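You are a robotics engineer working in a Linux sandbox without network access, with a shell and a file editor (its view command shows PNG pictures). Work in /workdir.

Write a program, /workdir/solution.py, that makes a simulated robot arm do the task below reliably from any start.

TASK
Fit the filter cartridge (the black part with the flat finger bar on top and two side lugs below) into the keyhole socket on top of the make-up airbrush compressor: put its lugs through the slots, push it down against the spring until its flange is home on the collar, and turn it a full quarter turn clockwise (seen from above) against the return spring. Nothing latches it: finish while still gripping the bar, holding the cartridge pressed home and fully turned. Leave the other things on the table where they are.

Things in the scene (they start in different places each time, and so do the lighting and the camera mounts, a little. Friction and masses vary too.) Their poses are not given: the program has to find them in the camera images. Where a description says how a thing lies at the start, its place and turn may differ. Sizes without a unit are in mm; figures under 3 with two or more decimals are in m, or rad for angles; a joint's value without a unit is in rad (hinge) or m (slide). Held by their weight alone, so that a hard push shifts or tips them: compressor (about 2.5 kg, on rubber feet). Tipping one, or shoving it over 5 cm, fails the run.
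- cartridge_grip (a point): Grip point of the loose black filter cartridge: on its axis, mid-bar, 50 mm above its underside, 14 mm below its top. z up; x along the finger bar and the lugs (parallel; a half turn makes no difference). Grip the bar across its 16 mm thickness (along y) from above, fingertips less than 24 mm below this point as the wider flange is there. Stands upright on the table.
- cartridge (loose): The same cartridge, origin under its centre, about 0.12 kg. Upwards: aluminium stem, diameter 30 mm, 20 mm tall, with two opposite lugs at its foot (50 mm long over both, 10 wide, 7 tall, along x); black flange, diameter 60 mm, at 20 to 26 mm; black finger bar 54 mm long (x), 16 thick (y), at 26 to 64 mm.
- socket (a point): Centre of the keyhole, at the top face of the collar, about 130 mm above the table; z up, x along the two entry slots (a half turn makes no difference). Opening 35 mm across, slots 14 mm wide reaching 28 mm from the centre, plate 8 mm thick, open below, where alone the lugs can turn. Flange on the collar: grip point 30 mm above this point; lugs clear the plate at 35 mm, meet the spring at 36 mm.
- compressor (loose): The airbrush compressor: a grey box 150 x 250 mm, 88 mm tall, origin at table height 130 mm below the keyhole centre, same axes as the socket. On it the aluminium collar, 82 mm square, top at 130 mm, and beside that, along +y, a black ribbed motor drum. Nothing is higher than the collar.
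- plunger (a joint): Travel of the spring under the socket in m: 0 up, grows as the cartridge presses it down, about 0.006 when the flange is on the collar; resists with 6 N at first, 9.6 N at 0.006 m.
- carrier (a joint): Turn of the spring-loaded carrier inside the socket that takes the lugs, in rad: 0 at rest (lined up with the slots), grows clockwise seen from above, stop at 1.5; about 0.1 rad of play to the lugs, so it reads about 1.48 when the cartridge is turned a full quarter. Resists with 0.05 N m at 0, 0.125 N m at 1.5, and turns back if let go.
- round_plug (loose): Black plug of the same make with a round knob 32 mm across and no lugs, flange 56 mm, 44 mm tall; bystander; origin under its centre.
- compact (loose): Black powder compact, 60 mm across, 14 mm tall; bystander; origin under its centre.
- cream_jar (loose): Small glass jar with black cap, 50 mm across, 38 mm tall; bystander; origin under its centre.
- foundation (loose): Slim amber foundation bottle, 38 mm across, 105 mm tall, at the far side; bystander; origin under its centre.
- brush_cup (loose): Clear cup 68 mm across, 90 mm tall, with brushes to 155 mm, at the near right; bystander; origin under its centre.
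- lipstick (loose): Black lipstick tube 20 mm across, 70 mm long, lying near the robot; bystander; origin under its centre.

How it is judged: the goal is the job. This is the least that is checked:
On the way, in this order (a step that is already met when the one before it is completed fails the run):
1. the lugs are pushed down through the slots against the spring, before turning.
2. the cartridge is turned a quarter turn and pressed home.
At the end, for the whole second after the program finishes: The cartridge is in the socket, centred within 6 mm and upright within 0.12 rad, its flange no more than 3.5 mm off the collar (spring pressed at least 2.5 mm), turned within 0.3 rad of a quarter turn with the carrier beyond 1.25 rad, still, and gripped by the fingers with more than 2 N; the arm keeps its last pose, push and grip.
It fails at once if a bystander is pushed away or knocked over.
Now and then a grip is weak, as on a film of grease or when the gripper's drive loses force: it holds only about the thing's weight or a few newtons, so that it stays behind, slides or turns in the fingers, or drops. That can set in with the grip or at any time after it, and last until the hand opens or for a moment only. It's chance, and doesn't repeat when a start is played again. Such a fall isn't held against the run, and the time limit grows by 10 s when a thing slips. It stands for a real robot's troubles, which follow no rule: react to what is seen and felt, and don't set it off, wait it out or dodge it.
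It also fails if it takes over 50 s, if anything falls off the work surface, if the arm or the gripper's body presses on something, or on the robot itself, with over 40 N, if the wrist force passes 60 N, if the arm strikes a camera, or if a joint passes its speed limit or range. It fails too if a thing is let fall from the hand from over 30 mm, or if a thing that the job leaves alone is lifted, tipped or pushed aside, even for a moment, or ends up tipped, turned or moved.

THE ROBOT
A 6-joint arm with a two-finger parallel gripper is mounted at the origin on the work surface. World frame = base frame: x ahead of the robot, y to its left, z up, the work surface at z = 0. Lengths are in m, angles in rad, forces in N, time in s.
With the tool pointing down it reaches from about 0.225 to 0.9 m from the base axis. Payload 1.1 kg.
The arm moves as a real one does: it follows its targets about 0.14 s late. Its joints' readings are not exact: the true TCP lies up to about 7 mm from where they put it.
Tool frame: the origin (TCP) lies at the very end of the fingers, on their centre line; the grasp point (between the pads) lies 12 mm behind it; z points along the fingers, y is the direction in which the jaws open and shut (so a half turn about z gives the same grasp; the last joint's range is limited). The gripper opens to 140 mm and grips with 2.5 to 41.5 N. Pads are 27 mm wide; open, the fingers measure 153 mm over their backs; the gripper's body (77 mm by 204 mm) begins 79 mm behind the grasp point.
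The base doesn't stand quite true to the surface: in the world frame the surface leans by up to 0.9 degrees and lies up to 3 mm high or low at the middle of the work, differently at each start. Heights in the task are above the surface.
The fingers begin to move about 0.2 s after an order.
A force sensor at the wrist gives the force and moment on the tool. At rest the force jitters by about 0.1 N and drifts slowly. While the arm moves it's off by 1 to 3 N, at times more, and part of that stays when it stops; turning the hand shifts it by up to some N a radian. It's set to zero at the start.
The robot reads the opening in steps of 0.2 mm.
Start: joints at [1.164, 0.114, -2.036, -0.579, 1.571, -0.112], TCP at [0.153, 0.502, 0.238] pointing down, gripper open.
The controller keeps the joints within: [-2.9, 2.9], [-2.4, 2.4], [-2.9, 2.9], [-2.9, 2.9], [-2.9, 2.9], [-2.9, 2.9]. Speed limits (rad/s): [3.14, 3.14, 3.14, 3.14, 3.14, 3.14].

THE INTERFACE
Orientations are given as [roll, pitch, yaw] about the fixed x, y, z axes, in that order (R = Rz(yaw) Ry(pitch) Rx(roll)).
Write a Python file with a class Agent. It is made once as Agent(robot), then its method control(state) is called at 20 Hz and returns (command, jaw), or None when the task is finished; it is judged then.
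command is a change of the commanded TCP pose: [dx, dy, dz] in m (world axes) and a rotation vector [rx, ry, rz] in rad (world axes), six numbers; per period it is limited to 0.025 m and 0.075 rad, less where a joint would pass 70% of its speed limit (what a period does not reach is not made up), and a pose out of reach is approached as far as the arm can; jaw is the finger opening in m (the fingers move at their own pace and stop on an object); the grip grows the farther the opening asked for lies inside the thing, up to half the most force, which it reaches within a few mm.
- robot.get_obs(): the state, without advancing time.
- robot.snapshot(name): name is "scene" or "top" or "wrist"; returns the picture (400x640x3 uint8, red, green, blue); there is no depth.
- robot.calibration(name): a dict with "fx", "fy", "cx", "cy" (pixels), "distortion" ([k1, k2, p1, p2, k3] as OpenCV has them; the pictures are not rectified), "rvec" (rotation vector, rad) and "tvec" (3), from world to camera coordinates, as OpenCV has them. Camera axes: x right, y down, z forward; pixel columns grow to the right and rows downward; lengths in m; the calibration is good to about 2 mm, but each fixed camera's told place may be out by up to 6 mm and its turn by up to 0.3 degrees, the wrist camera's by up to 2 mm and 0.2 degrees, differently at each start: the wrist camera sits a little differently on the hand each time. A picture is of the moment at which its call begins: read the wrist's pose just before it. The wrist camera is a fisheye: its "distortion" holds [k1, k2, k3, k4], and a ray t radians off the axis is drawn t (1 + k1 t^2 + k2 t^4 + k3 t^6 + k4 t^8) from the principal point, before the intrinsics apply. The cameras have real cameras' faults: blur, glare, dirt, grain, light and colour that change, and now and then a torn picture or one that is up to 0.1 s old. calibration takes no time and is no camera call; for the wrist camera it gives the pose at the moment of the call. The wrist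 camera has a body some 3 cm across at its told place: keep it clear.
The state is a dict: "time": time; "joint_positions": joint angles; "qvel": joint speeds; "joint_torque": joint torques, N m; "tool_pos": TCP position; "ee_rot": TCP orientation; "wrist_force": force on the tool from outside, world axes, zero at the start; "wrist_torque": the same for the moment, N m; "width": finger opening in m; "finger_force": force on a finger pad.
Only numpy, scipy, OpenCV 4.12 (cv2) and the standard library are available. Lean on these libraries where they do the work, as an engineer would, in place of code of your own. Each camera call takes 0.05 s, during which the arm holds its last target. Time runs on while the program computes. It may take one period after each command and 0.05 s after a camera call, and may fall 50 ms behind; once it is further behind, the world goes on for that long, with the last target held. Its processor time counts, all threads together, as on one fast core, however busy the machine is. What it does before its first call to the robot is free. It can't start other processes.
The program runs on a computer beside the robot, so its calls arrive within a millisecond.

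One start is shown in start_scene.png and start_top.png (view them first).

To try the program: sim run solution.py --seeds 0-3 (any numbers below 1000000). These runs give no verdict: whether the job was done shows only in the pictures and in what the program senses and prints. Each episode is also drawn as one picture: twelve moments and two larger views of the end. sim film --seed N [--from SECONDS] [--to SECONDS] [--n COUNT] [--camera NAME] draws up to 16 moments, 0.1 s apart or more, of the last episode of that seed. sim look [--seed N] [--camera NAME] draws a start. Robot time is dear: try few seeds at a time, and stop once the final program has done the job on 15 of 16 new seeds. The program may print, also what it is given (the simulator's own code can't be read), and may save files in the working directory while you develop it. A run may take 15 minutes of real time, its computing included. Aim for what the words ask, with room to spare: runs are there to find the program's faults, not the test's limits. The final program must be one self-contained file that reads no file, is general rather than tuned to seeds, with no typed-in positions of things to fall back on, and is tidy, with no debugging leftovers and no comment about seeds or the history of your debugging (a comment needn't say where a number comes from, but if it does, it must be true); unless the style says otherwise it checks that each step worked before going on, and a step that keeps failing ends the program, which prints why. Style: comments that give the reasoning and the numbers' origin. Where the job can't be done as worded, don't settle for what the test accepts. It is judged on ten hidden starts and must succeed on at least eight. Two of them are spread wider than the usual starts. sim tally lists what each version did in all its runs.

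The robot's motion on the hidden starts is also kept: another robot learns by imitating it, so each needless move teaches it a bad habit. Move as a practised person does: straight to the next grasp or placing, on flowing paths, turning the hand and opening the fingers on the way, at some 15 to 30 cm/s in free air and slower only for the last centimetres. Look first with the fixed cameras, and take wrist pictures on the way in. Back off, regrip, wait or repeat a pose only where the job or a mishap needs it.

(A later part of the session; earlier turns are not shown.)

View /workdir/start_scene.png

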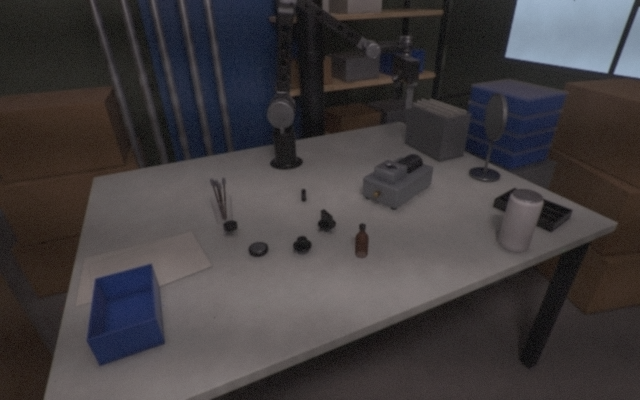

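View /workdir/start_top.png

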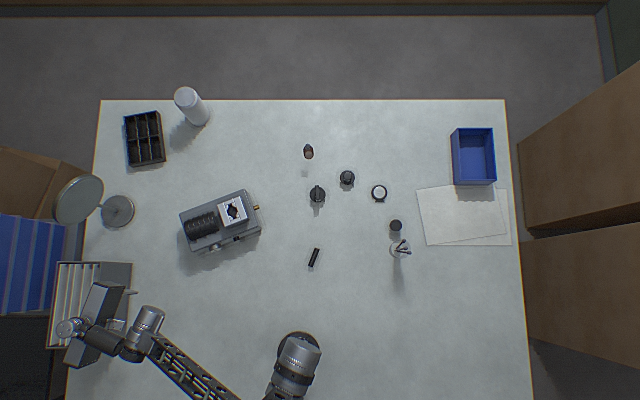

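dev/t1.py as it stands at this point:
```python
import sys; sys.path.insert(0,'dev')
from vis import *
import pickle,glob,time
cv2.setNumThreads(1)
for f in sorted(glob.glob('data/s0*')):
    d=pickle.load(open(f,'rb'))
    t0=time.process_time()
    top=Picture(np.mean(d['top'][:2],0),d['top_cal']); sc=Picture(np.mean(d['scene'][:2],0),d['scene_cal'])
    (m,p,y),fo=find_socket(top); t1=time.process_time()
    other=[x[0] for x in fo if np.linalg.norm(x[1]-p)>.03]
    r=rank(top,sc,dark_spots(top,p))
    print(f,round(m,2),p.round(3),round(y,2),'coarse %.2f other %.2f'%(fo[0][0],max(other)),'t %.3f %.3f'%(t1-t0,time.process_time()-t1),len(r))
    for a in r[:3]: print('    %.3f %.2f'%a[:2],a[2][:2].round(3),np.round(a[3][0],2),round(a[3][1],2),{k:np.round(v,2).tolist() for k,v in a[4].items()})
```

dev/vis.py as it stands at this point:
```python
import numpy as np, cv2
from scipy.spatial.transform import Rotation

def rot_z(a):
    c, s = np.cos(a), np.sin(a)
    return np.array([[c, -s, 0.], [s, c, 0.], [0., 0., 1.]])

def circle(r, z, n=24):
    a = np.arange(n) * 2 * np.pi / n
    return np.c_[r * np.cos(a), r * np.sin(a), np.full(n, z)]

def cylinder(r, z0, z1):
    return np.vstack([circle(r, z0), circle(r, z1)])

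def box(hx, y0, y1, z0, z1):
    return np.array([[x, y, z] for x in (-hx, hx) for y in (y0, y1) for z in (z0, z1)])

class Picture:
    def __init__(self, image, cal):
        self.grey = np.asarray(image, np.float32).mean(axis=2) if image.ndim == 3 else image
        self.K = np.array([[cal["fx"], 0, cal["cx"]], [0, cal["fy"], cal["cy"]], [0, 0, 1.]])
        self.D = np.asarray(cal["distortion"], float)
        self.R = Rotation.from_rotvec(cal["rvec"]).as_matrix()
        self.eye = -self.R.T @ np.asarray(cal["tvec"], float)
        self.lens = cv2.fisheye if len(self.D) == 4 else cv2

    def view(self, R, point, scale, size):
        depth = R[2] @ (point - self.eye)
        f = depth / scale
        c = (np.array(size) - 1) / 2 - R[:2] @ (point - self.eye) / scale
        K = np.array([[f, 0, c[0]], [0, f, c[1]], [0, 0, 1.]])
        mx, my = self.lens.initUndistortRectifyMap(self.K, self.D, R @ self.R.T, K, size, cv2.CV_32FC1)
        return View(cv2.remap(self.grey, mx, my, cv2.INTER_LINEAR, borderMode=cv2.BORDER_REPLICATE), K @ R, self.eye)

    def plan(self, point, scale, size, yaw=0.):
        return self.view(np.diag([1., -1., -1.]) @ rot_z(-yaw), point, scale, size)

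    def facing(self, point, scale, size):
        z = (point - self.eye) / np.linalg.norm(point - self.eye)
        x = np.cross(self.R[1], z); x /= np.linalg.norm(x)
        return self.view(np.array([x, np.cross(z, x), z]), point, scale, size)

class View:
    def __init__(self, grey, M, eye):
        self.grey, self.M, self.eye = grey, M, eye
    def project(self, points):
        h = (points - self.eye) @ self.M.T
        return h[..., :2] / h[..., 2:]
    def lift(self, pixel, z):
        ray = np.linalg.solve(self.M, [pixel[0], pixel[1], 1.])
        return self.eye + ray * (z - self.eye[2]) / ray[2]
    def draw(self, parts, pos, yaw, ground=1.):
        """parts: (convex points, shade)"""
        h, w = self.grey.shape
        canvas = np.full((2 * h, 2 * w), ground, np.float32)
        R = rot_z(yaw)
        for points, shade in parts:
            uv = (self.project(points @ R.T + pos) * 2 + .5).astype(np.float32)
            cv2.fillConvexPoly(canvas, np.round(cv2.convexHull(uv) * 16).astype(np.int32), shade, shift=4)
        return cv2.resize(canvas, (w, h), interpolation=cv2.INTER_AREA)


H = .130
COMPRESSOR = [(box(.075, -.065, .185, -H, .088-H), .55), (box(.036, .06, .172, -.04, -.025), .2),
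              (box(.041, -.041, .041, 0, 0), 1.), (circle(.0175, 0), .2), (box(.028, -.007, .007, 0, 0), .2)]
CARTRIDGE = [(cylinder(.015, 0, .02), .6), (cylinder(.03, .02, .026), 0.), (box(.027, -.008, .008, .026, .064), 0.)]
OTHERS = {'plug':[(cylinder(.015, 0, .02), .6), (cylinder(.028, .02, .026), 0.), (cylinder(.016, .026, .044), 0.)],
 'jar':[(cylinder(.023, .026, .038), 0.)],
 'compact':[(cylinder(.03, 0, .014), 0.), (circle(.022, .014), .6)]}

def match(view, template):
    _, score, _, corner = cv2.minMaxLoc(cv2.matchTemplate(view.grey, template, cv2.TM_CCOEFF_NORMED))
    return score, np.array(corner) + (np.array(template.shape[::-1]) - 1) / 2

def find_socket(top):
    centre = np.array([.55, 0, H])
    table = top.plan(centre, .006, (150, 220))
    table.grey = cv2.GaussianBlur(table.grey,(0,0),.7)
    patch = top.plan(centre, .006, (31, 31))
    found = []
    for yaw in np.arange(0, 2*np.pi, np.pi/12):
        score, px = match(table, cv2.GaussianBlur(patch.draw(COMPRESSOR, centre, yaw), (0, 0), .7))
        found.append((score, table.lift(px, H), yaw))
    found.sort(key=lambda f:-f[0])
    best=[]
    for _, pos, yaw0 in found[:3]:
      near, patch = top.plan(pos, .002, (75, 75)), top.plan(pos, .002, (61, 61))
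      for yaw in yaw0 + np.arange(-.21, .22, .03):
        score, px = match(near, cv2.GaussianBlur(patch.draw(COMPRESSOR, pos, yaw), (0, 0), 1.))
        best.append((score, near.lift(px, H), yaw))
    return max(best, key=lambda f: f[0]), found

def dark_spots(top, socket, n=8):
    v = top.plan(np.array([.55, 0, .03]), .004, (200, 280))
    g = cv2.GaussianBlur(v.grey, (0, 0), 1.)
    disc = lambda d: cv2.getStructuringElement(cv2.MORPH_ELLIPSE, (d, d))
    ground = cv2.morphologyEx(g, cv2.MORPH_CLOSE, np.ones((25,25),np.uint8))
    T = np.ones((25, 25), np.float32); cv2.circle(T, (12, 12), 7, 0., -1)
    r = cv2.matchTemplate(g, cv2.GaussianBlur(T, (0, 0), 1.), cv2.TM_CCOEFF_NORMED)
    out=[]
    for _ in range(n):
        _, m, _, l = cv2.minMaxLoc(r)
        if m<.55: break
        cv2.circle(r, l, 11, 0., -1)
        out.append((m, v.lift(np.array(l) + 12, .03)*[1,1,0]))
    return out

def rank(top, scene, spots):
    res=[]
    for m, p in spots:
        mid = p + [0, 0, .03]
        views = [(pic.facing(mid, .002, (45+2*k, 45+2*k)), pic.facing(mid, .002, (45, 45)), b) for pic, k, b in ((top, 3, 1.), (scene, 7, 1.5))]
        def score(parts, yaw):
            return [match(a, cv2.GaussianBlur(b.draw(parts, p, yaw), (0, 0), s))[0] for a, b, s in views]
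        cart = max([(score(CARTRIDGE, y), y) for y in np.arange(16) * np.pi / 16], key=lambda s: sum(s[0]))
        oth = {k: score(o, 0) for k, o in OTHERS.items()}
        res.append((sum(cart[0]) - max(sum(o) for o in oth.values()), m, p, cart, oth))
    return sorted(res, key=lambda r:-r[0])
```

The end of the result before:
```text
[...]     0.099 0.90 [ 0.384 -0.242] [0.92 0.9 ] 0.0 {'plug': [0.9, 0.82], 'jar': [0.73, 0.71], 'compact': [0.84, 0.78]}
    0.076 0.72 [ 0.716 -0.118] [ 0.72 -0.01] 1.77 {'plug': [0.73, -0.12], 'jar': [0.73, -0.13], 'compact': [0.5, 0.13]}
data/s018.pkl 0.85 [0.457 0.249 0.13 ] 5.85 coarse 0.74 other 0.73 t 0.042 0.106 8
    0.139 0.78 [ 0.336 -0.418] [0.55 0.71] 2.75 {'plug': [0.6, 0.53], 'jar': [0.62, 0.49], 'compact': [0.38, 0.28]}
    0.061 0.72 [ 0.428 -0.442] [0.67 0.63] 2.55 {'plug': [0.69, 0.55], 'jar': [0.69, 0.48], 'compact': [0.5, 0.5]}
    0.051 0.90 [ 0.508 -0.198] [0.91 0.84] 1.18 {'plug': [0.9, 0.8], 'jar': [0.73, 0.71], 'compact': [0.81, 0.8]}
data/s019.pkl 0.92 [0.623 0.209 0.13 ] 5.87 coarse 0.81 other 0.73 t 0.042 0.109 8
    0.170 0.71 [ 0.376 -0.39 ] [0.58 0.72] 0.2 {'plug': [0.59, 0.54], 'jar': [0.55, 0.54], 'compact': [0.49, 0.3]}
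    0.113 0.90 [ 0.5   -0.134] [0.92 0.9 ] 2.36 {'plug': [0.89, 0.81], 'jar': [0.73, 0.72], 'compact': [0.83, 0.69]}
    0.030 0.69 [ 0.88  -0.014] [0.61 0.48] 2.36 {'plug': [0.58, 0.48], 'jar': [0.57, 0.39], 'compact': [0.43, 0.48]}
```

```bash
cd /workdir; python3 - <<'E'
s=open('dev/vis.py').read()
a=s.index('def find_socket'); b=s.index('def dark_spots')
s=s[:a]+'''def find_socket(top):
    centre = np.array([.55, 0, H])
    table = top.plan(centre, .004, (200, 300))
    patch = top.plan(centre, .004, (29, 29))
    found = []
    for yaw in np.arange(0, 2*np.pi, np.pi/12):
        score, px = match(table, cv2.GaussianBlur(patch.draw(COMPRESSOR, centre, yaw), (0, 0), .7))
        found.append((score, table.lift(px, H), yaw))
    found.sort(key=lambda f:-f[0])
    best=[]
    for _, pos, yaw0 in found[:2]:
      near, patch = top.plan(pos, .002, (75, 75)), top.plan(pos, .002, (61, 61))
      for yaw in yaw0 + np.arange(-.21, .22, .03):
        score, px = match(near, cv2.GaussianBlur(patch.draw(COMPRESSOR, pos, yaw), (0, 0), 1.))
        best.append((score, near.lift(px, H), yaw))
    return max(best, key=lambda f: f[0]), found

'''+s[b:]
s=s.replace("        res.append((sum","        if cart[0][0]>.8: res.append((sum")
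open('dev/vis.py','w').write(s)
E
python3 dev/t1.py | grep pkl
cat > dev/probe1_tail.py <<'E'
import pickle
def wrap(a,p=2*np.pi): return (a+p/2)%p-p/2
def down(yaw): return Rotation.from_euler('xyz',[np.pi,0,yaw])
class Agent:
    def __init__(s, robot):
        s.r=robot; s.g=s.run(); s.log=[]; s.shots=[]; s.jaw=.14; s.tag=''
    def control(s, st):
        s.st=st
        if not s.log: s.p=st['tool_pos'].copy(); s.R=Rotation.from_euler('xyz',st['ee_rot']); s.yaw=st['ee_rot'][2]
        out=next(s.g,None)
        s.log.append(dict(st,cmd=s.p.copy(),cyaw=s.yaw,tag=s.tag,jaw=s.jaw))
        if out is None: pickle.dump(dict(log=s.log,shots=s.shots,est=s.est),open('/workdir/data/w_%d.pkl'%s.id,'wb')); print(s.id)
        return out
    def step(s,p,yaw):
        d=np.array(p)-s.p; d*=min(1,.0249/(np.linalg.norm(d)+1e-12)); r=(down(yaw)*s.R.inv()).as_rotvec(); r*=min(1,.07/(np.linalg.norm(r)+1e-12))
        s.p=s.p+d; s.R=Rotation.from_rotvec(r)*s.R; s.yaw=yaw
        return np.r_[d,r],s.jaw
    def shot(s):
        st=s.r.get_obs(); c=s.r.calibration('wrist'); s.shots.append((s.tag,st,c,s.r.snapshot('wrist')))
    def go(s,ctrl,yaw,T,every=3,after=0.):
        from scipy.interpolate import BSpline
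        c=np.array([s.p]+ctrl); n=len(c); k=min(2,n-1)
        P=BSpline(np.r_[[0]*k,np.linspace(0,1,n-k+1),[1]*k],c,k)(np.linspace(0,1,200))
        L=np.r_[0,np.cumsum(np.linalg.norm(np.diff(P,axis=0),axis=1))]
        t0=s.st['time']; y0=s.yaw; i=0
        while True:
            u=min(1,(s.st['time']+.05-t0)/T); f=u*u*(3-2*u); w=min(1,u/.7); w=w*w*(3-2*w)
            yield s.step([np.interp(f*L[-1],L,P[:,j]) for j in range(3)],y0+(yaw-y0)*w)
            i+=1
            if u>after and i%every==0: s.shot()
            if u>=1: break
    def wait(s,n):
        for _ in range(n): yield s.step(s.p,s.yaw)
    def run(s):
        r=s.r; s.id=int(abs(r.calibration('top')['tvec'][0])*1e6)
        top,sc=[Picture(np.mean([r.snapshot(n) for _ in range(2)],0),r.calibration(n)) for n in ('top','scene')]
        (m,S,ys),_=find_socket(top); a=rank(top,sc,dark_spots(top,S))[0]; C=a[2]; yc=wrap(a[3][1]-.6,np.pi)+.6; ys=wrap(ys,np.pi)
        s.est=(S,ys,C,yc); print(s.est)
        yield from s.wait(1)
        z=lambda P,h: np.r_[P[:2],h]
        s.jaw=.055; s.tag='reach'
        yield from s.go([z(C*.7+s.p*.3,.25),z(C,.24),z(C,.1),z(C,.038)],yc,4.,after=.4)
        yield from s.wait(4); s.shot(); s.jaw=0.; s.tag='close'
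        yield from s.wait(20); s.shot(); s.tag='carry'
        yield from s.go([z(C,.1),z(C,.27),z(S,.27),z(S,.21),z(S,.188)],ys,4.)
        s.tag='hover'
        yield from s.wait(5); s.shot(); s.shot()
        f0=s.st['wrist_force'].copy(); s.tag='touch'
        while (s.st['wrist_force']-f0)[2]<10 and s.p[2]>.12: yield s.step(s.p-[0,0,.0006],s.yaw)
        yield from s.wait(8); s.shot()
E
cat dev/vis.py dev/probe1_tail.py > dev/probe1.py; sim run dev/probe1.py --seeds 0-2
```

```text
data/s000.pkl 0.88 [0.528 0.154 0.13 ] 5.79 coarse 0.86 other 0.53 t 0.180 0.104 2
data/s001.pkl 0.87 [0.532 0.128 0.13 ] 0.46 coarse 0.80 other 0.47 t 0.042 0.105 3
data/s002.pkl 0.89 [0.618 0.126 0.13 ] 5.88 coarse 0.81 other 0.51 t 0.040 0.106 2
data/s003.pkl 0.85 [0.44  0.206 0.13 ] 0.09 coarse 0.82 other 0.49 t 0.039 0.102 3
data/s004.pkl 0.89 [0.646 0.09  0.13 ] 5.87 coarse 0.84 other 0.57 t 0.040 0.103 3
data/s005.pkl 0.78 [0.574 0.206 0.13 ] 6.05 coarse 0.78 other 0.51 t 0.039 0.102 4
seed 0: ran (16.4 s, 0.15 s of it while the program computed)
  peaks (forces smoothed over 0.04 s; joint_speed as a share of its limit): {'wrist_N': 17.6, 'joint_speed': 0.37}
  printed:
    (array([0.528, 0.154, 0.13 ]), np.float64(-0.4935987755982989), array([ 0.476, -0.226,  0.   ]), np.float64(0.39269908169872403))
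    89681
seed 1: ran (13.95 s, 0.15 s of it while the program computed)
  peaks (forces smoothed over 0.04 s; joint_speed as a share of its limit): {'wrist_N': 11.93, 'joint_speed': 0.34}
  printed:
    (array([0.532, 0.128, 0.13 ]), np.float64(0.46359877559829865), array([ 0.548, -0.242,  0.   ]), np.float64(-0.1963495408493624))
    56298
seed 2: ran (13.7 s, 0.15 s of it while the program computed)
  peaks (forces smoothed over 0.04 s; joint_speed as a share of its limit): {'wrist_N': 11.4, 'joint_speed': 0.3}
  printed:
    (array([0.618, 0.126, 0.13 ]), np.float64(-0.40359877559829904), array([ 0.584, -0.13 ,  0.   ]), np.float64(-0.7853981633974484))
    40386
seed 0 drawn, picture: /workdir/pics/film_23_0.png
seed 1 drawn, picture: /workdir/pics/film_23_1.png
seed 2 drawn, picture: /workdir/pics/film_23_2.png
3 run
Traceback (most recent call last):
  File "/workdir/dev/t1.py", line 12, in <module>
    print(f,round(m,2),p.round(3),round(y,2),'coarse %.2f other %.2f'%(fo[0][0],max(other)),'t %.3f %.3f'%(t1-t0,time.process_time()-t1),len(r))
                                                                                ~~~^^^^^^^
ValueError: max() iterable argument is empty
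```

```bash
cd /workdir; sed -i 's/max(other)/max(other+[0])/' dev/t1.py; cat > dev/sheet.py <<'E'
import pickle,sys,numpy as np,cv2
d=pickle.load(open(sys.argv[1],'rb')); sh=d['shots']
idx=[int(i) for i in sys.argv[2].split(',')] if len(sys.argv)>2 else np.linspace(0,len(sh)-1,12).astype(int)
T=[]
for i in idx:
    im=sh[i][3].astype(float); im=(255*np.clip(im/np.percentile(im,99),0,1)**.7).astype(np.uint8).copy()
    cv2.putText(im,'%d %s t=%.2f %s'%(i,sh[i][0],sh[i][1]['time'],sh[i][1]['tool_pos'].round(3)),(5,15),0,.5,(255,255,0)); T.append(im)
while len(T)%3: T.append(T[0]*0)
cv2.imwrite(sys.argv[3] if len(sys.argv)>3 else 'pics/t.png',np.vstack([np.hstack(T[i:i+3]) for i in range(0,len(T),3)])[...,::-1]); print(len(sh))
E
python3 dev/sheet.py data/w_89681.pkl
python3 - <<'E'
import pickle,numpy as np
np.set_printoptions(precision=2,suppress=True,linewidth=200)
for f in ('89681','56298'):
  d=pickle.load(open('/workdir/data/w_%s.pkl'%f,'rb'))
  for i,l in enumerate(d['log']):
    if i%(2 if l['tag'] in('close','touch') else 5)==0: print('%.2f'%l['time'],l['tag'],l['tool_pos']*1e3,(l['cmd']-l['tool_pos'])*1e3,l['wrist_force'],l['wrist_torque'],'%.1f %.1f'%(l['width']*1e3,l['finger_force']))
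E
```

View /workdir/pics/t.png

View /workdir/pics/film_23_0.png

```text
38
0.00  [152.44 502.13 237.96] [0. 0. 0.] [0. 0. 0.] [-0. -0.  0.] 139.6 0.0
0.60 reach [152.94 501.76 238.57] [ 3.91 -9.55 -0.38] [-0.53  0.27  0.  ] [0.02 0.02 0.01] 139.6 0.0
0.85 reach [159.66 486.06 238.82] [  9.65 -21.89   0.02] [-0.05 -0.67  0.17] [ 0.02  0.01 -0.01] 94.6 0.0
1.10 reach [174.41 453.38 239.75] [ 14.26 -32.77   0.08] [-0.01  0.26 -0.39] [ 0.02  0.01 -0.01] 55.8 0.0
1.35 reach [195.8  406.64 241.29] [ 17.98 -42.55  -0.22] [-0.66  1.58 -1.96] [ 0.01  0.01 -0.  ] 55.0 0.0
1.60 reach [222.28 347.25 242.64] [ 21.21 -50.01  -0.21] [0.12 1.56 0.62] [ 0.02  0.   -0.01] 55.0 0.0
1.85 reach [253.06 278.23 244.1 ] [ 23.6  -55.63  -0.28] [ 1.22 -0.15 -0.79] [-0.01 -0.02 -0.  ] 55.0 0.0
2.15 reach [292.58 189.17 245.83] [ 22.43 -52.88  -0.65] [-0.12 -0.16 -0.69] [-0.08 -0.04 -0.01] 55.0 0.0
2.45 reach [329.74 102.69 246.14] [ 33.71 -75.41   0.18] [-0.58  2.37 -0.74] [ 0.08  0.03 -0.02] 55.0 0.0
2.80 reach [380.76 -12.83 246.94] [ 32.04 -70.95  -0.98] [ 1.44  0.62 -1.93] [ 0.02 -0.01  0.01] 55.0 0.0
3.15 reach [ 432.21 -128.04  244.86] [ 24.84 -55.32 -13.37] [ 2.16 -1.77 -0.17] [-0.16 -0.12  0.  ] 55.0 0.0
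3.45 reach [ 466.46 -205.56  217.01] [  9.54 -20.44 -54.18] [-0.07 -0.49  3.07] [-0.04 -0.02 -0.  ] 55.0 0.0
3.80 reach [ 474.55 -226.02  131.06] [  1.45   0.02 -43.25] [ 0.63 -0.5  -0.07] [ 0.01  0.02 -0.  ] 55.0 0.0
4.15 reach [ 475.56 -226.65   67.81] [  0.44   0.65 -22.8 ] [ 0.77 -1.37 -1.46] [-0.01 -0.03 -0.02] 55.0 0.0
4.45 reach [ 475.44 -226.54   42.28] [ 0.56  0.54 -4.28] [ 0.88  0.15 -0.56] [-0.03 -0.03 -0.02] 55.0 0.0
4.70 close [ 475.93 -226.72   39.28] [ 0.07  0.72 -1.28] [ 0.33 -0.29  0.15] [-0.02 -0.02 -0.01] 55.0 0.0
4.85 close [ 476.08 -226.31   39.04] [-0.08  0.31 -1.04] [ 0.56 -0.62 -0.11] [-0.02 -0.04  0.  ] 55.0 0.0
4.95 close [ 476.11 -226.07   38.83] [-0.11  0.07 -0.83] [ 0.65 -0.15 -0.03] [-0.03 -0.04  0.  ] 55.0 0.0
5.05 close [ 476.11 -225.92   38.68] [-0.11 -0.08 -0.68] [ 0.31 -0.37  0.07] [-0.01 -0.03 -0.01] 41.6 0.0
5.15 close [ 476.11 -225.85   38.6 ] [-0.11 -0.15 -0.6 ] [ 0.25 -0.32 -0.16] [-0.02 -0.04 -0.01] 20.8 0.0
5.25 close [ 476.18 -225.83   38.62] [-0.18 -0.17 -0.62] [ 0.14 -0.72  0.59] [ 0.01  0.02 -0.  ] 15.8 20.7
5.35 close [ 476.18 -225.82   38.62] [-0.18 -0.18 -0.62] [ 0.49 -0.13  1.  ] [-0.01  0.02 -0.  ] 15.8 20.7
5.45 close [ 476.19 -225.81   38.62] [-0.19 -0.19 -0.62] [ 0.31 -0.06  0.82] [0.04 0.01 0.  ] 16.0 10.2
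5.55 close [ 476.19 -225.81   38.62] [-0.19 -0.19 -0.62] [ 0.4  -0.27  1.02] [ 0.05  0.02 -0.  ] 16.0 10.0
5.65 close [ 476.19 -225.81   38.61] [-0.19 -0.19 -0.61] [ 0.21 -0.02  1.1 ] [ 0.04  0.   -0.01] 16.0 10.0
5.85 carry [ 476.17 -225.81   38.55] [-0.17 -0.19  2.05] [ 0.56 -0.39  0.95] [ 0.01 -0.03 -0.01] 16.0 10.0
6.15 carry [ 474.95 -225.06   43.74] [ 1.05 -0.94 16.4 ] [ 0.38 -0.34 -1.14] [-0.03 -0.05 -0.  ] 16.0 10.0
6.50 carry [ 476.59 -226.04   76.33] [-0.59  0.04 27.24] [-0.33 -0.77 -0.37] [-0.04 -0.06  0.01] 3.0 0.0
6.85 carry [ 476.35 -225.88  128.46] [-0.35 -0.12 35.92] [ 2.19 -0.96  2.52] [-0.04 -0.05  0.  ] 0.4 0.0
7.15 carry [ 476.01 -225.15  181.61] [ 1.76 12.06 41.91] [1.33 0.3  0.21] [-0.08 -0.03 -0.01] 0.4 0.0
7.50 carry [ 481.82 -189.94  244.29] [ 5.34 45.45 15.58] [ 0.14 -1.61  1.  ] [-0.12 -0.04  0.01] 0.4 0.0
7.85 carry [ 492.04 -110.7   266.71] [ 6.21 47.29  2.81] [1.52 0.69 0.8 ] [ 0.06 -0.06 -0.01] 0.4 0.0
8.15 carry [501.   -43.96 271.28] [ 6.63 49.1  -1.68] [-1.33 -3.38 -0.17] [-0.15 -0.01 -0.01] 0.4 0.0
8.50 carry [511.09  34.76 270.23] [ 6.62 44.04 -4.35] [ 0.3  -1.58 -0.01] [-0.11 -0.02 -0.  ] 0.4 0.0
8.85 carry [521.02 106.02 264.14] [ 5.03 33.78 -9.99] [-0.38  0.53 -1.25] [ 0.03 -0.05 -0.01] 0.4 0.0
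9.15 carry [528.08 148.7  248.64] [ -0.08   5.3  -28.16] [ 1.26 -0.65  1.82] [-0.02 -0.03 -0.01] 0.4 0.0
9.50 carry [528.   153.95 207.77] [ -0.     0.05 -15.2 ] [-0.16 -1.01 -0.16] [-0.05 -0.02 -0.01] 0.4 0.0
9.85 hover [528.18 154.09 189.61] [-0.18 -0.09 -1.61] [ 0.69 -0.94  0.27] [-0.06 -0.03 -0.01] 0.4 0.0
10.20 touch [528.22 154.23 188.87] [-0.22 -0.23 -2.07] [ 0.48 -1.1   0.25] [-0.04 -0.02 -0.01] 0.4 0.0
10.30 touch [528.25 154.24 188.41] [-0.25 -0.24 -2.81] [ 0.64 -1.28  0.47] [-0.06 -0.03 -0.01] 0.4 0.0
10.40 touch [528.15 154.22 187.21] [-0.15 -0.22 -2.81] [ 0.31 -0.79  0.25] [-0.06 -0.04 -0.01] 0.4 0.0
10.50 touch [528.07 154.21 185.86] [-0.07 -0.21 -2.66] [ 0.73 -0.97  0.5 ] [-0.05 -0.03 -0.01] 0.4 0.0
10.60 touch [528.06 154.21 184.63] [-0.06 -0.21 -2.63] [ 1.   -1.05  0.39] [-0.06 -0.04  0.  ] 0.4 0.0
10.70 touch [528.07 154.21 183.45] [-0.07 -0.21 -2.65] [ 1.12 -1.15  0.44] [-0.05 -0.04 -0.02] 0.4 0.0
10.80 touch [528.08 154.21 182.27] [-0.08 -0.21 -2.67] [ 0.18 -1.37  0.14] [-0.04 -0.03 -0.  ] 0.4 0.0
10.90 touch [528.08 154.21 181.08] [-0.08 -0.21 -2.68] [ 0.88 -1.06  0.25] [-0.05 -0.03  0.  ] 0.4 0.0
11.00 touch [528.08 154.21 179.89] [-0.08 -0.21 -2.69] [ 0.91 -1.   -0.26] [-0.04 -0.03 -0.02] 0.4 0.0
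11.10 touch [528.08 154.21 178.69] [-0.08 -0.21 -2.69] [ 0.6  -1.49 -0.04] [-0.06 -0.03 -0.02] 0.4 0.0
11.20 touch [528.09 154.21 177.49] [-0.09 -0.21 -2.69] [ 0.31 -0.7  -0.14] [-0.07 -0.04 -0.01] 0.4 0.0
11.30 touch [528.08 154.21 176.29] [-0.08 -0.21 -2.69] [ 0.34 -1.3   0.26] [-0.05 -0.03 -0.01] 0.4 0.0
11.40 touch [528.08 154.21 175.09] [-0.08 -0.21 -2.69] [ 0.47 -1.21  0.14] [-0.04 -0.02 -0.01] 0.4 0.0
11.50 touch [528.08 154.21 173.89] [-0.08 -0.21 -2.69] [ 0.48 -0.96 -0.69] [-0.06 -0.04 -0.02] 0.4 0.0
11.60 touch [528.09 154.21 172.69] [-0.09 -0.21 -2.69] [ 0.37 -0.96  0.09] [-0.06 -0.04 -0.02] 0.4 0.0
11.70 touch [528.09 154.21 171.5 ] [-0.09 -0.21 -2.7 ] [ 0.42 -1.27  0.09] [-0.04 -0.03 -0.  ] 0.4 0.0
11.80 touch [528.08 154.21 170.29] [-0.08 -0.21 -2.69] [ 0.68 -0.94  0.32] [-0.04 -0.03 -0.01] 0.4 0.0
11.90 touch [528.08 154.21 169.09] [-0.08 -0.21 -2.69] [ 0.92 -1.19 -0.04] [-0.04 -0.05 -0.01] 0.4 0.0
12.00 touch [528.08 154.21 167.89] [-0.08 -0.21 -2.69] [ 0.78 -1.19 -0.08] [-0.05 -0.04 -0.01] 0.4 0.0
12.10 touch [528.09 154.21 166.69] [-0.09 -0.21 -2.69] [ 0.58 -1.1  -0.24] [-0.04 -0.03 -0.01] 0.4 0.0
12.20 touch [528.09 154.21 165.49] [-0.09 -0.21 -2.69] [ 0.79 -1.21  0.42] [-0.06 -0.05 -0.  ] 0.4 0.0
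12.30 touch [528.09 154.21 164.29] [-0.09 -0.21 -2.69] [ 0.33 -0.72 -0.14] [-0.05 -0.05 -0.01] 0.4 0.0
12.40 touch [528.09 154.21 163.09] [-0.09 -0.21 -2.69] [ 0.12 -0.73  0.02] [-0.05 -0.03 -0.01] 0.4 0.0
12.50 touch [528.08 154.21 161.89] [-0.08 -0.21 -2.69] [ 0.68 -0.64  0.18] [-0.04 -0.04 -0.01] 0.4 0.0
12.60 touch [528.09 154.21 160.69] [-0.09 -0.21 -2.69] [ 0.99 -0.66  0.36] [-0.05 -0.05 -0.01] 0.4 0.0
12.70 touch [528.08 154.21 159.49] [-0.08 -0.21 -2.69] [ 0.61 -1.23  0.06] [-0.04 -0.04 -0.01] 0.4 0.0
12.80 touch [528.09 154.21 158.29] [-0.09 -0.21 -2.69] [ 0.43 -0.68  0.24] [-0.05 -0.05 -0.01] 0.4 0.0
12.90 touch [528.09 154.21 157.09] [-0.09 -0.21 -2.69] [ 0.62 -0.79  0.08] [-0.05 -0.02 -0.03] 0.4 0.0
13.00 touch [528.08 154.21 155.89] [-0.08 -0.21 -2.69] [ 0.73 -1.36  0.09] [-0.06 -0.03 -0.02] 0.4 0.0
13.10 touch [528.08 154.21 154.69] [-0.08 -0.21 -2.69] [ 0.79 -0.68 -0.17] [-0.04 -0.03 -0.  ] 0.4 0.0
13.20 touch [528.09 154.21 153.49] [-0.09 -0.21 -2.69] [ 0.61 -0.87  0.45] [-0.06 -0.03 -0.02] 0.4 0.0
13.30 touch [528.09 154.21 152.29] [-0.09 -0.21 -2.69] [ 0.86 -1.22 -0.42] [-0.06 -0.04 -0.01] 0.4 0.0
13.40 touch [528.09 154.21 151.09] [-0.09 -0.21 -2.69] [ 0.62 -0.98  0.08] [-0.05 -0.03  0.  ] 0.4 0.0
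13.50 touch [528.09 154.21 149.89] [-0.09 -0.21 -2.69] [ 0.37 -0.82 -0.01] [-0.05 -0.02 -0.01] 0.4 0.0
13.60 touch [528.09 154.21 148.69] [-0.09 -0.21 -2.69] [ 0.39 -0.95 -0.15] [-0.05 -0.05 -0.  ] 0.4 0.0
13.70 touch [528.09 154.21 147.49] [-0.09 -0.21 -2.69] [ 0.69 -1.02  0.02] [-0.04 -0.04 -0.01] 0.4 0.0
13.80 touch [528.08 154.21 146.29] [-0.08 -0.21 -2.69] [ 0.26 -1.43  0.39] [-0.04 -0.04 -0.03] 0.4 0.0
13.90 touch [528.09 154.21 145.09] [-0.09 -0.21 -2.69] [ 0.29 -1.17  0.33] [-0.05 -0.04 -0.02] 0.4 0.0
14.00 touch [528.09 154.21 143.89] [-0.09 -0.21 -2.69] [ 0.47 -0.66  0.53] [-0.05 -0.05 -0.01] 0.4 0.0
14.10 touch [528.09 154.21 142.69] [-0.09 -0.21 -2.69] [ 0.29 -0.67  0.74] [-0.05 -0.04 -0.01] 0.4 0.0
14.20 touch [528.09 154.21 141.49] [-0.09 -0.21 -2.69] [ 0.68 -0.78  0.14] [-0.06 -0.01 -0.01] 0.4 0.0
14.30 touch [528.09 154.21 140.29] [-0.09 -0.21 -2.69] [ 0.71 -0.68  0.22] [-0.06 -0.03 -0.03] 0.4 0.0
14.40 touch [528.09 154.21 139.09] [-0.09 -0.21 -2.69] [ 0.86 -1.36 -0.1 ] [-0.05 -0.03 -0.01] 0.4 0.0
14.50 touch [528.22 154.23 138.05] [-0.22 -0.23 -2.85] [-0.37 -0.93  2.84] [-0.09  0.18 -0.  ] 0.4 1.3
14.60 touch [528.62 154.3  137.61] [-0.62 -0.3  -3.61] [-4.05 -1.8   8.22] [-0.27  0.92  0.  ] 0.4 4.0
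14.70 touch [528.93 154.35 137.26] [-0.93 -0.35 -3.26] [-7.71 -3.14 13.59] [-0.48  1.66 -0.02] 0.4 6.7
14.80 touch [529.25 154.22 137.06] [-1.25 -0.22 -3.06] [-8.34 -3.93 14.53] [-0.67  1.67 -0.01] 0.4 8.3
14.90 touch [529.28 154.22 137.04] [-1.28 -0.22 -3.04] [-8.73 -3.97 14.81] [-0.67  1.73 -0.  ] 0.4 8.4
15.00 touch [529.28 154.22 137.04] [-1.28 -0.22 -3.04] [-8.64 -3.93 14.73] [-0.69  1.73 -0.01] 0.4 8.4
0.00  [152.21 501.63 237.37] [0. 0. 0.] [0. 0. 0.] [0.01 0.01 0.  ] 139.6 0.0
0.60 reach [152.74 501.05 237.78] [ 4.81 -9.45 -0.17] [-0.18  0.37  0.06] [0.01 0.02 0.  ] 139.6 0.0
0.85 reach [161.1  485.71 238.64] [ 11.53 -22.45  -0.35] [-0.86 -0.05 -0.42] [ 0.02  0.01 -0.01] 94.6 0.0
1.10 reach [178.95 452.84 239.74] [ 17.12 -33.62  -0.42] [-1.81  0.35 -0.1 ] [ 0.02  0.01 -0.01] 55.8 0.0
1.35 reach [204.73 405.67 241.34] [ 21.74 -43.56  -0.74] [-0.38  0.18  0.74] [-0.    0.01 -0.01] 55.0 0.0
1.60 reach [236.76 345.66 242.75] [ 25.68 -51.14  -0.72] [-1.65  2.81 -1.97] [0.   0.01 0.01] 55.0 0.0
1.85 reach [273.98 275.97 244.3 ] [ 28.61 -56.87  -0.8 ] [0.52 1.01 3.81] [ 0.01  0.01 -0.  ] 55.0 0.0
2.15 reach [321.9  185.83 246.09] [ 26.57 -52.95  -1.17] [ 0.52  1.05 -0.49] [-0.08 -0.05  0.01] 55.0 0.0
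2.45 reach [366.03  99.62 246.49] [ 40.94 -76.64  -0.3 ] [-1.57 -0.83  0.67] [ 0.06  0.04 -0.02] 55.0 0.0
2.80 reach [427.41 -15.74 247.51] [ 38.06 -71.19  -1.43] [-1.62  0.2   1.94] [ 0.05  0.01 -0.  ] 55.0 0.0
3.15 reach [ 490.33 -133.41  246.19] [ 30.42 -57.38 -11.74] [ 0.97 -1.57  1.48] [-0.15 -0.1  -0.01] 55.0 0.0
3.45 reach [ 533.45 -215.22  222.28] [ 14.55 -26.78 -53.68] [-1.18  0.67  2.83] [-0.    0.   -0.01] 55.0 0.0
3.80 reach [ 546.61 -241.75  135.92] [  1.39  -0.25 -45.8 ] [ 0.01 -0.03 -0.6 ] [-0.01  0.04 -0.  ] 55.0 0.0
4.15 reach [ 547.63 -242.33   69.74] [  0.37   0.33 -24.4 ] [-0.15 -0.43 -0.47] [-0.02 -0.01 -0.  ] 55.0 0.0
4.45 reach [ 547.66 -242.22   42.73] [ 0.34  0.22 -4.73] [-0.91  0.04  0.24] [-0.02 -0.01  0.01] 55.0 0.0
4.70 close [ 548.35 -241.95   39.87] [-0.35 -0.05 -1.87] [-0.74 -0.15 -0.09] [-0.01 -0.01 -0.  ] 55.0 0.0
4.85 close [ 548.48 -241.6    39.67] [-0.48 -0.4  -1.67] [-0.4   0.28  0.04] [-0.02 -0.01 -0.  ] 55.0 0.0
4.95 close [ 548.46 -241.46   39.46] [-0.46 -0.54 -1.46] [-0.72 -0.11  0.12] [-0.02 -0.01 -0.01] 55.0 0.0
5.05 close [ 548.47 -241.49   39.38] [-0.47 -0.51 -1.38] [-0.86 -0.6   0.46] [-0.09 -0.01  0.  ] 41.6 0.0
5.15 close [ 548.42 -241.36   39.25] [-0.42 -0.64 -1.25] [-0.6  -0.06  0.48] [-0.07 -0.03  0.  ] 20.8 0.1
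5.25 close [ 548.47 -241.24   39.23] [-0.47 -0.76 -1.23] [-0.91  0.11  0.42] [-0.02  0.   -0.01] 15.8 20.7
5.35 close [ 548.47 -241.24   39.23] [-0.47 -0.76 -1.23] [-0.69  0.16  0.47] [-0.01 -0.    0.01] 15.8 20.7
5.45 close [ 548.47 -241.24   39.23] [-0.47 -0.76 -1.23] [-0.82  0.08  0.5 ] [-0.03 -0.01  0.  ] 15.8 20.7
5.55 close [ 548.47 -241.24   39.22] [-0.47 -0.76 -1.22] [-0.8   0.17  0.64] [-0.02  0.   -0.01] 15.8 20.7
5.65 close [ 548.48 -241.24   39.22] [-0.48 -0.76 -1.22] [-1.06  0.33  1.32] [ 0.01  0.06 -0.01] 15.8 20.7
5.85 carry [ 548.48 -241.24   39.22] [-0.48 -0.76  1.32] [-0.97  0.42  1.48] [ 0.01  0.07 -0.02] 15.8 20.7
6.15 carry [ 547.05 -240.44   43.71] [ 0.95 -1.56 15.99] [-0.36  0.4  -2.13] [-0.01 -0.02  0.  ] 15.8 20.7
6.50 carry [ 548.75 -241.4    76.25] [-0.75 -0.6  26.02] [ 0.01 -0.74 -1.65] [-0.04 -0.05 -0.  ] 15.8 20.7
6.85 carry [ 548.37 -241.18  127.04] [-0.37 -0.82 34.84] [-0.66  0.71 -1.26] [-0.03 -0.02 -0.  ] 15.8 20.7
7.15 carry [ 547.99 -240.87  179.3 ] [-0.45  9.37 41.35] [-1.24  1.95 -2.55] [-0.04  0.    0.01] 15.8 20.7
7.50 carry [ 547.44 -209.43  242.89] [-2.74 43.87 16.26] [-0.29 -1.99  1.05] [-0.12 -0.01 -0.01] 15.8 20.7
7.85 carry [ 544.17 -131.63  266.8 ] [-2.94 46.09  2.65] [-2.04  2.82 -1.27] [0.15 0.01 0.01] 15.8 20.7
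8.15 carry [541.35 -65.91 271.51] [-3.04 48.12 -1.89] [ 0.53 -3.34 -0.96] [-0.18 -0.01 -0.  ] 15.8 20.7
8.50 carry [537.22  12.2  269.82] [-2.07 42.82 -3.97] [-0.15 -0.69 -1.81] [-0.07  0.01 -0.01] 15.8 20.7
8.85 carry [534.25  82.59 264.31] [ -1.69  32.57 -10.59] [-0.07  0.14 -1.26] [0.13 0.   0.  ] 15.8 20.7
9.15 carry [533.24 124.   247.97] [ -1.24   4.   -28.13] [-0.27  0.77  0.94] [ 0.04 -0.02  0.01] 15.8 20.7
9.50 carry [531.78 128.37 207.22] [  0.22  -0.37 -14.74] [-0.82  0.01 -2.32] [-0.03  0.01 -0.02] 15.8 20.7
9.85 hover [532.37 128.5  190.09] [-0.37 -0.5  -2.09] [-0.54 -0.13 -1.1 ] [-0.    0.01  0.02] 15.8 20.7
10.20 touch [532.5  128.74 189.49] [-0.5  -0.74 -2.69] [-0.34 -0.21 -0.92] [-0.    0.01  0.  ] 15.8 20.7
10.30 touch [532.45 128.73 188.98] [-0.45 -0.73 -3.38] [-0.04 -0.37 -1.04] [-0.02  0.01 -0.  ] 15.8 20.7
10.40 touch [532.35 128.72 187.77] [-0.35 -0.72 -3.37] [-0.17  0.1  -1.3 ] [-0.   -0.01 -0.01] 15.8 20.7
10.50 touch [532.28 128.71 186.44] [-0.28 -0.71 -3.24] [-0.18 -0.13 -1.21] [-0.02 -0.01 -0.01] 15.8 20.7
10.60 touch [532.28 128.71 185.21] [-0.28 -0.71 -3.21] [ 0.15 -0.14 -1.24] [-0.02  0.    0.  ] 15.8 20.7
10.70 touch [532.3  128.71 184.03] [-0.3  -0.71 -3.23] [-0.42 -0.19 -0.82] [-0.02  0.01  0.  ] 15.8 20.7
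10.80 touch [532.3  128.71 182.85] [-0.3  -0.71 -3.25] [-0.74  0.25 -1.25] [-0.02  0.01  0.01] 15.8 20.7
10.90 touch [532.31 128.72 181.67] [-0.31 -0.72 -3.27] [-0.2  0.1 -0.8] [-0.01 -0.    0.01] 15.8 20.7
11.00 touch [532.31 128.72 180.47] [-0.31 -0.72 -3.27] [-0.39 -0.52 -1.1 ] [-0.01 -0.   -0.  ] 15.8 20.7
11.10 touch [532.31 128.71 179.27] [-0.31 -0.71 -3.27] [-0.43 -0.12 -0.9 ] [-0.01 -0.   -0.  ] 15.8 20.7
11.20 touch [532.31 128.71 178.07] [-0.31 -0.71 -3.27] [-0.31  0.04 -0.96] [-0.02  0.    0.01] 15.8 20.7
11.30 touch [532.31 128.71 176.88] [-0.31 -0.71 -3.28] [-0.63  0.19 -1.23] [-0.02 -0.01 -0.  ] 15.8 20.7
11.40 touch [532.31 128.72 175.68] [-0.31 -0.72 -3.28] [-0.09 -0.13 -1.41] [-0.02  0.01  0.  ] 15.8 20.7
11.50 touch [532.31 128.72 174.48] [-0.31 -0.72 -3.28] [-0.4  -0.17 -1.34] [-0.02 -0.01  0.01] 15.8 20.7
11.60 touch [532.31 128.71 173.28] [-0.31 -0.71 -3.28] [-0.69  0.1  -1.13] [-0.    0.    0.01] 15.8 20.7
11.70 touch [532.31 128.72 172.08] [-0.31 -0.72 -3.28] [-0.6  -0.27 -1.47] [-0.02 -0.01 -0.01] 15.8 20.7
11.80 touch [532.31 128.72 170.88] [-0.31 -0.72 -3.28] [-0.29  0.03 -1.19] [-0.01 -0.   -0.01] 15.8 20.7
11.90 touch [532.31 128.72 169.68] [-0.31 -0.72 -3.28] [-0.49  0.21 -0.71] [-0.01  0.01  0.01] 15.8 20.7
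12.00 touch [532.8  128.8  169.01] [-0.8  -0.8  -3.81] [-0.23 -0.77  1.45] [-0.    0.11  0.01] 15.8 20.7
12.10 touch [533.72 128.93 168.96] [-1.72 -0.93 -4.96] [-0.94  0.1   5.08] [0.01 0.26 0.01] 15.8 20.7
12.20 touch [534.64 129.06 168.93] [-2.64 -1.06 -5.53] [-1.9   0.04  9.26] [0.   0.43 0.01] 15.8 20.7
12.30 touch [535.49 129.18 168.9 ] [-3.49 -1.18 -5.5 ] [-2.11 -0.13 11.9 ] [0.   0.52 0.01] 15.8 20.8
12.40 touch [535.77 129.23 168.89] [-3.77 -1.23 -5.49] [-2.25 -0.61 12.04] [0.   0.53 0.01] 15.8 20.8
12.50 touch [535.82 129.24 168.89] [-3.82 -1.24 -5.49] [-2.28 -0.24 11.71] [-0.01  0.52  0.02] 15.8 20.8
12.60 touch [535.82 129.24 168.89] [-3.82 -1.24 -5.49] [-2.43 -0.51 11.97] [-0.01  0.54  0.02] 15.8 20.8
```

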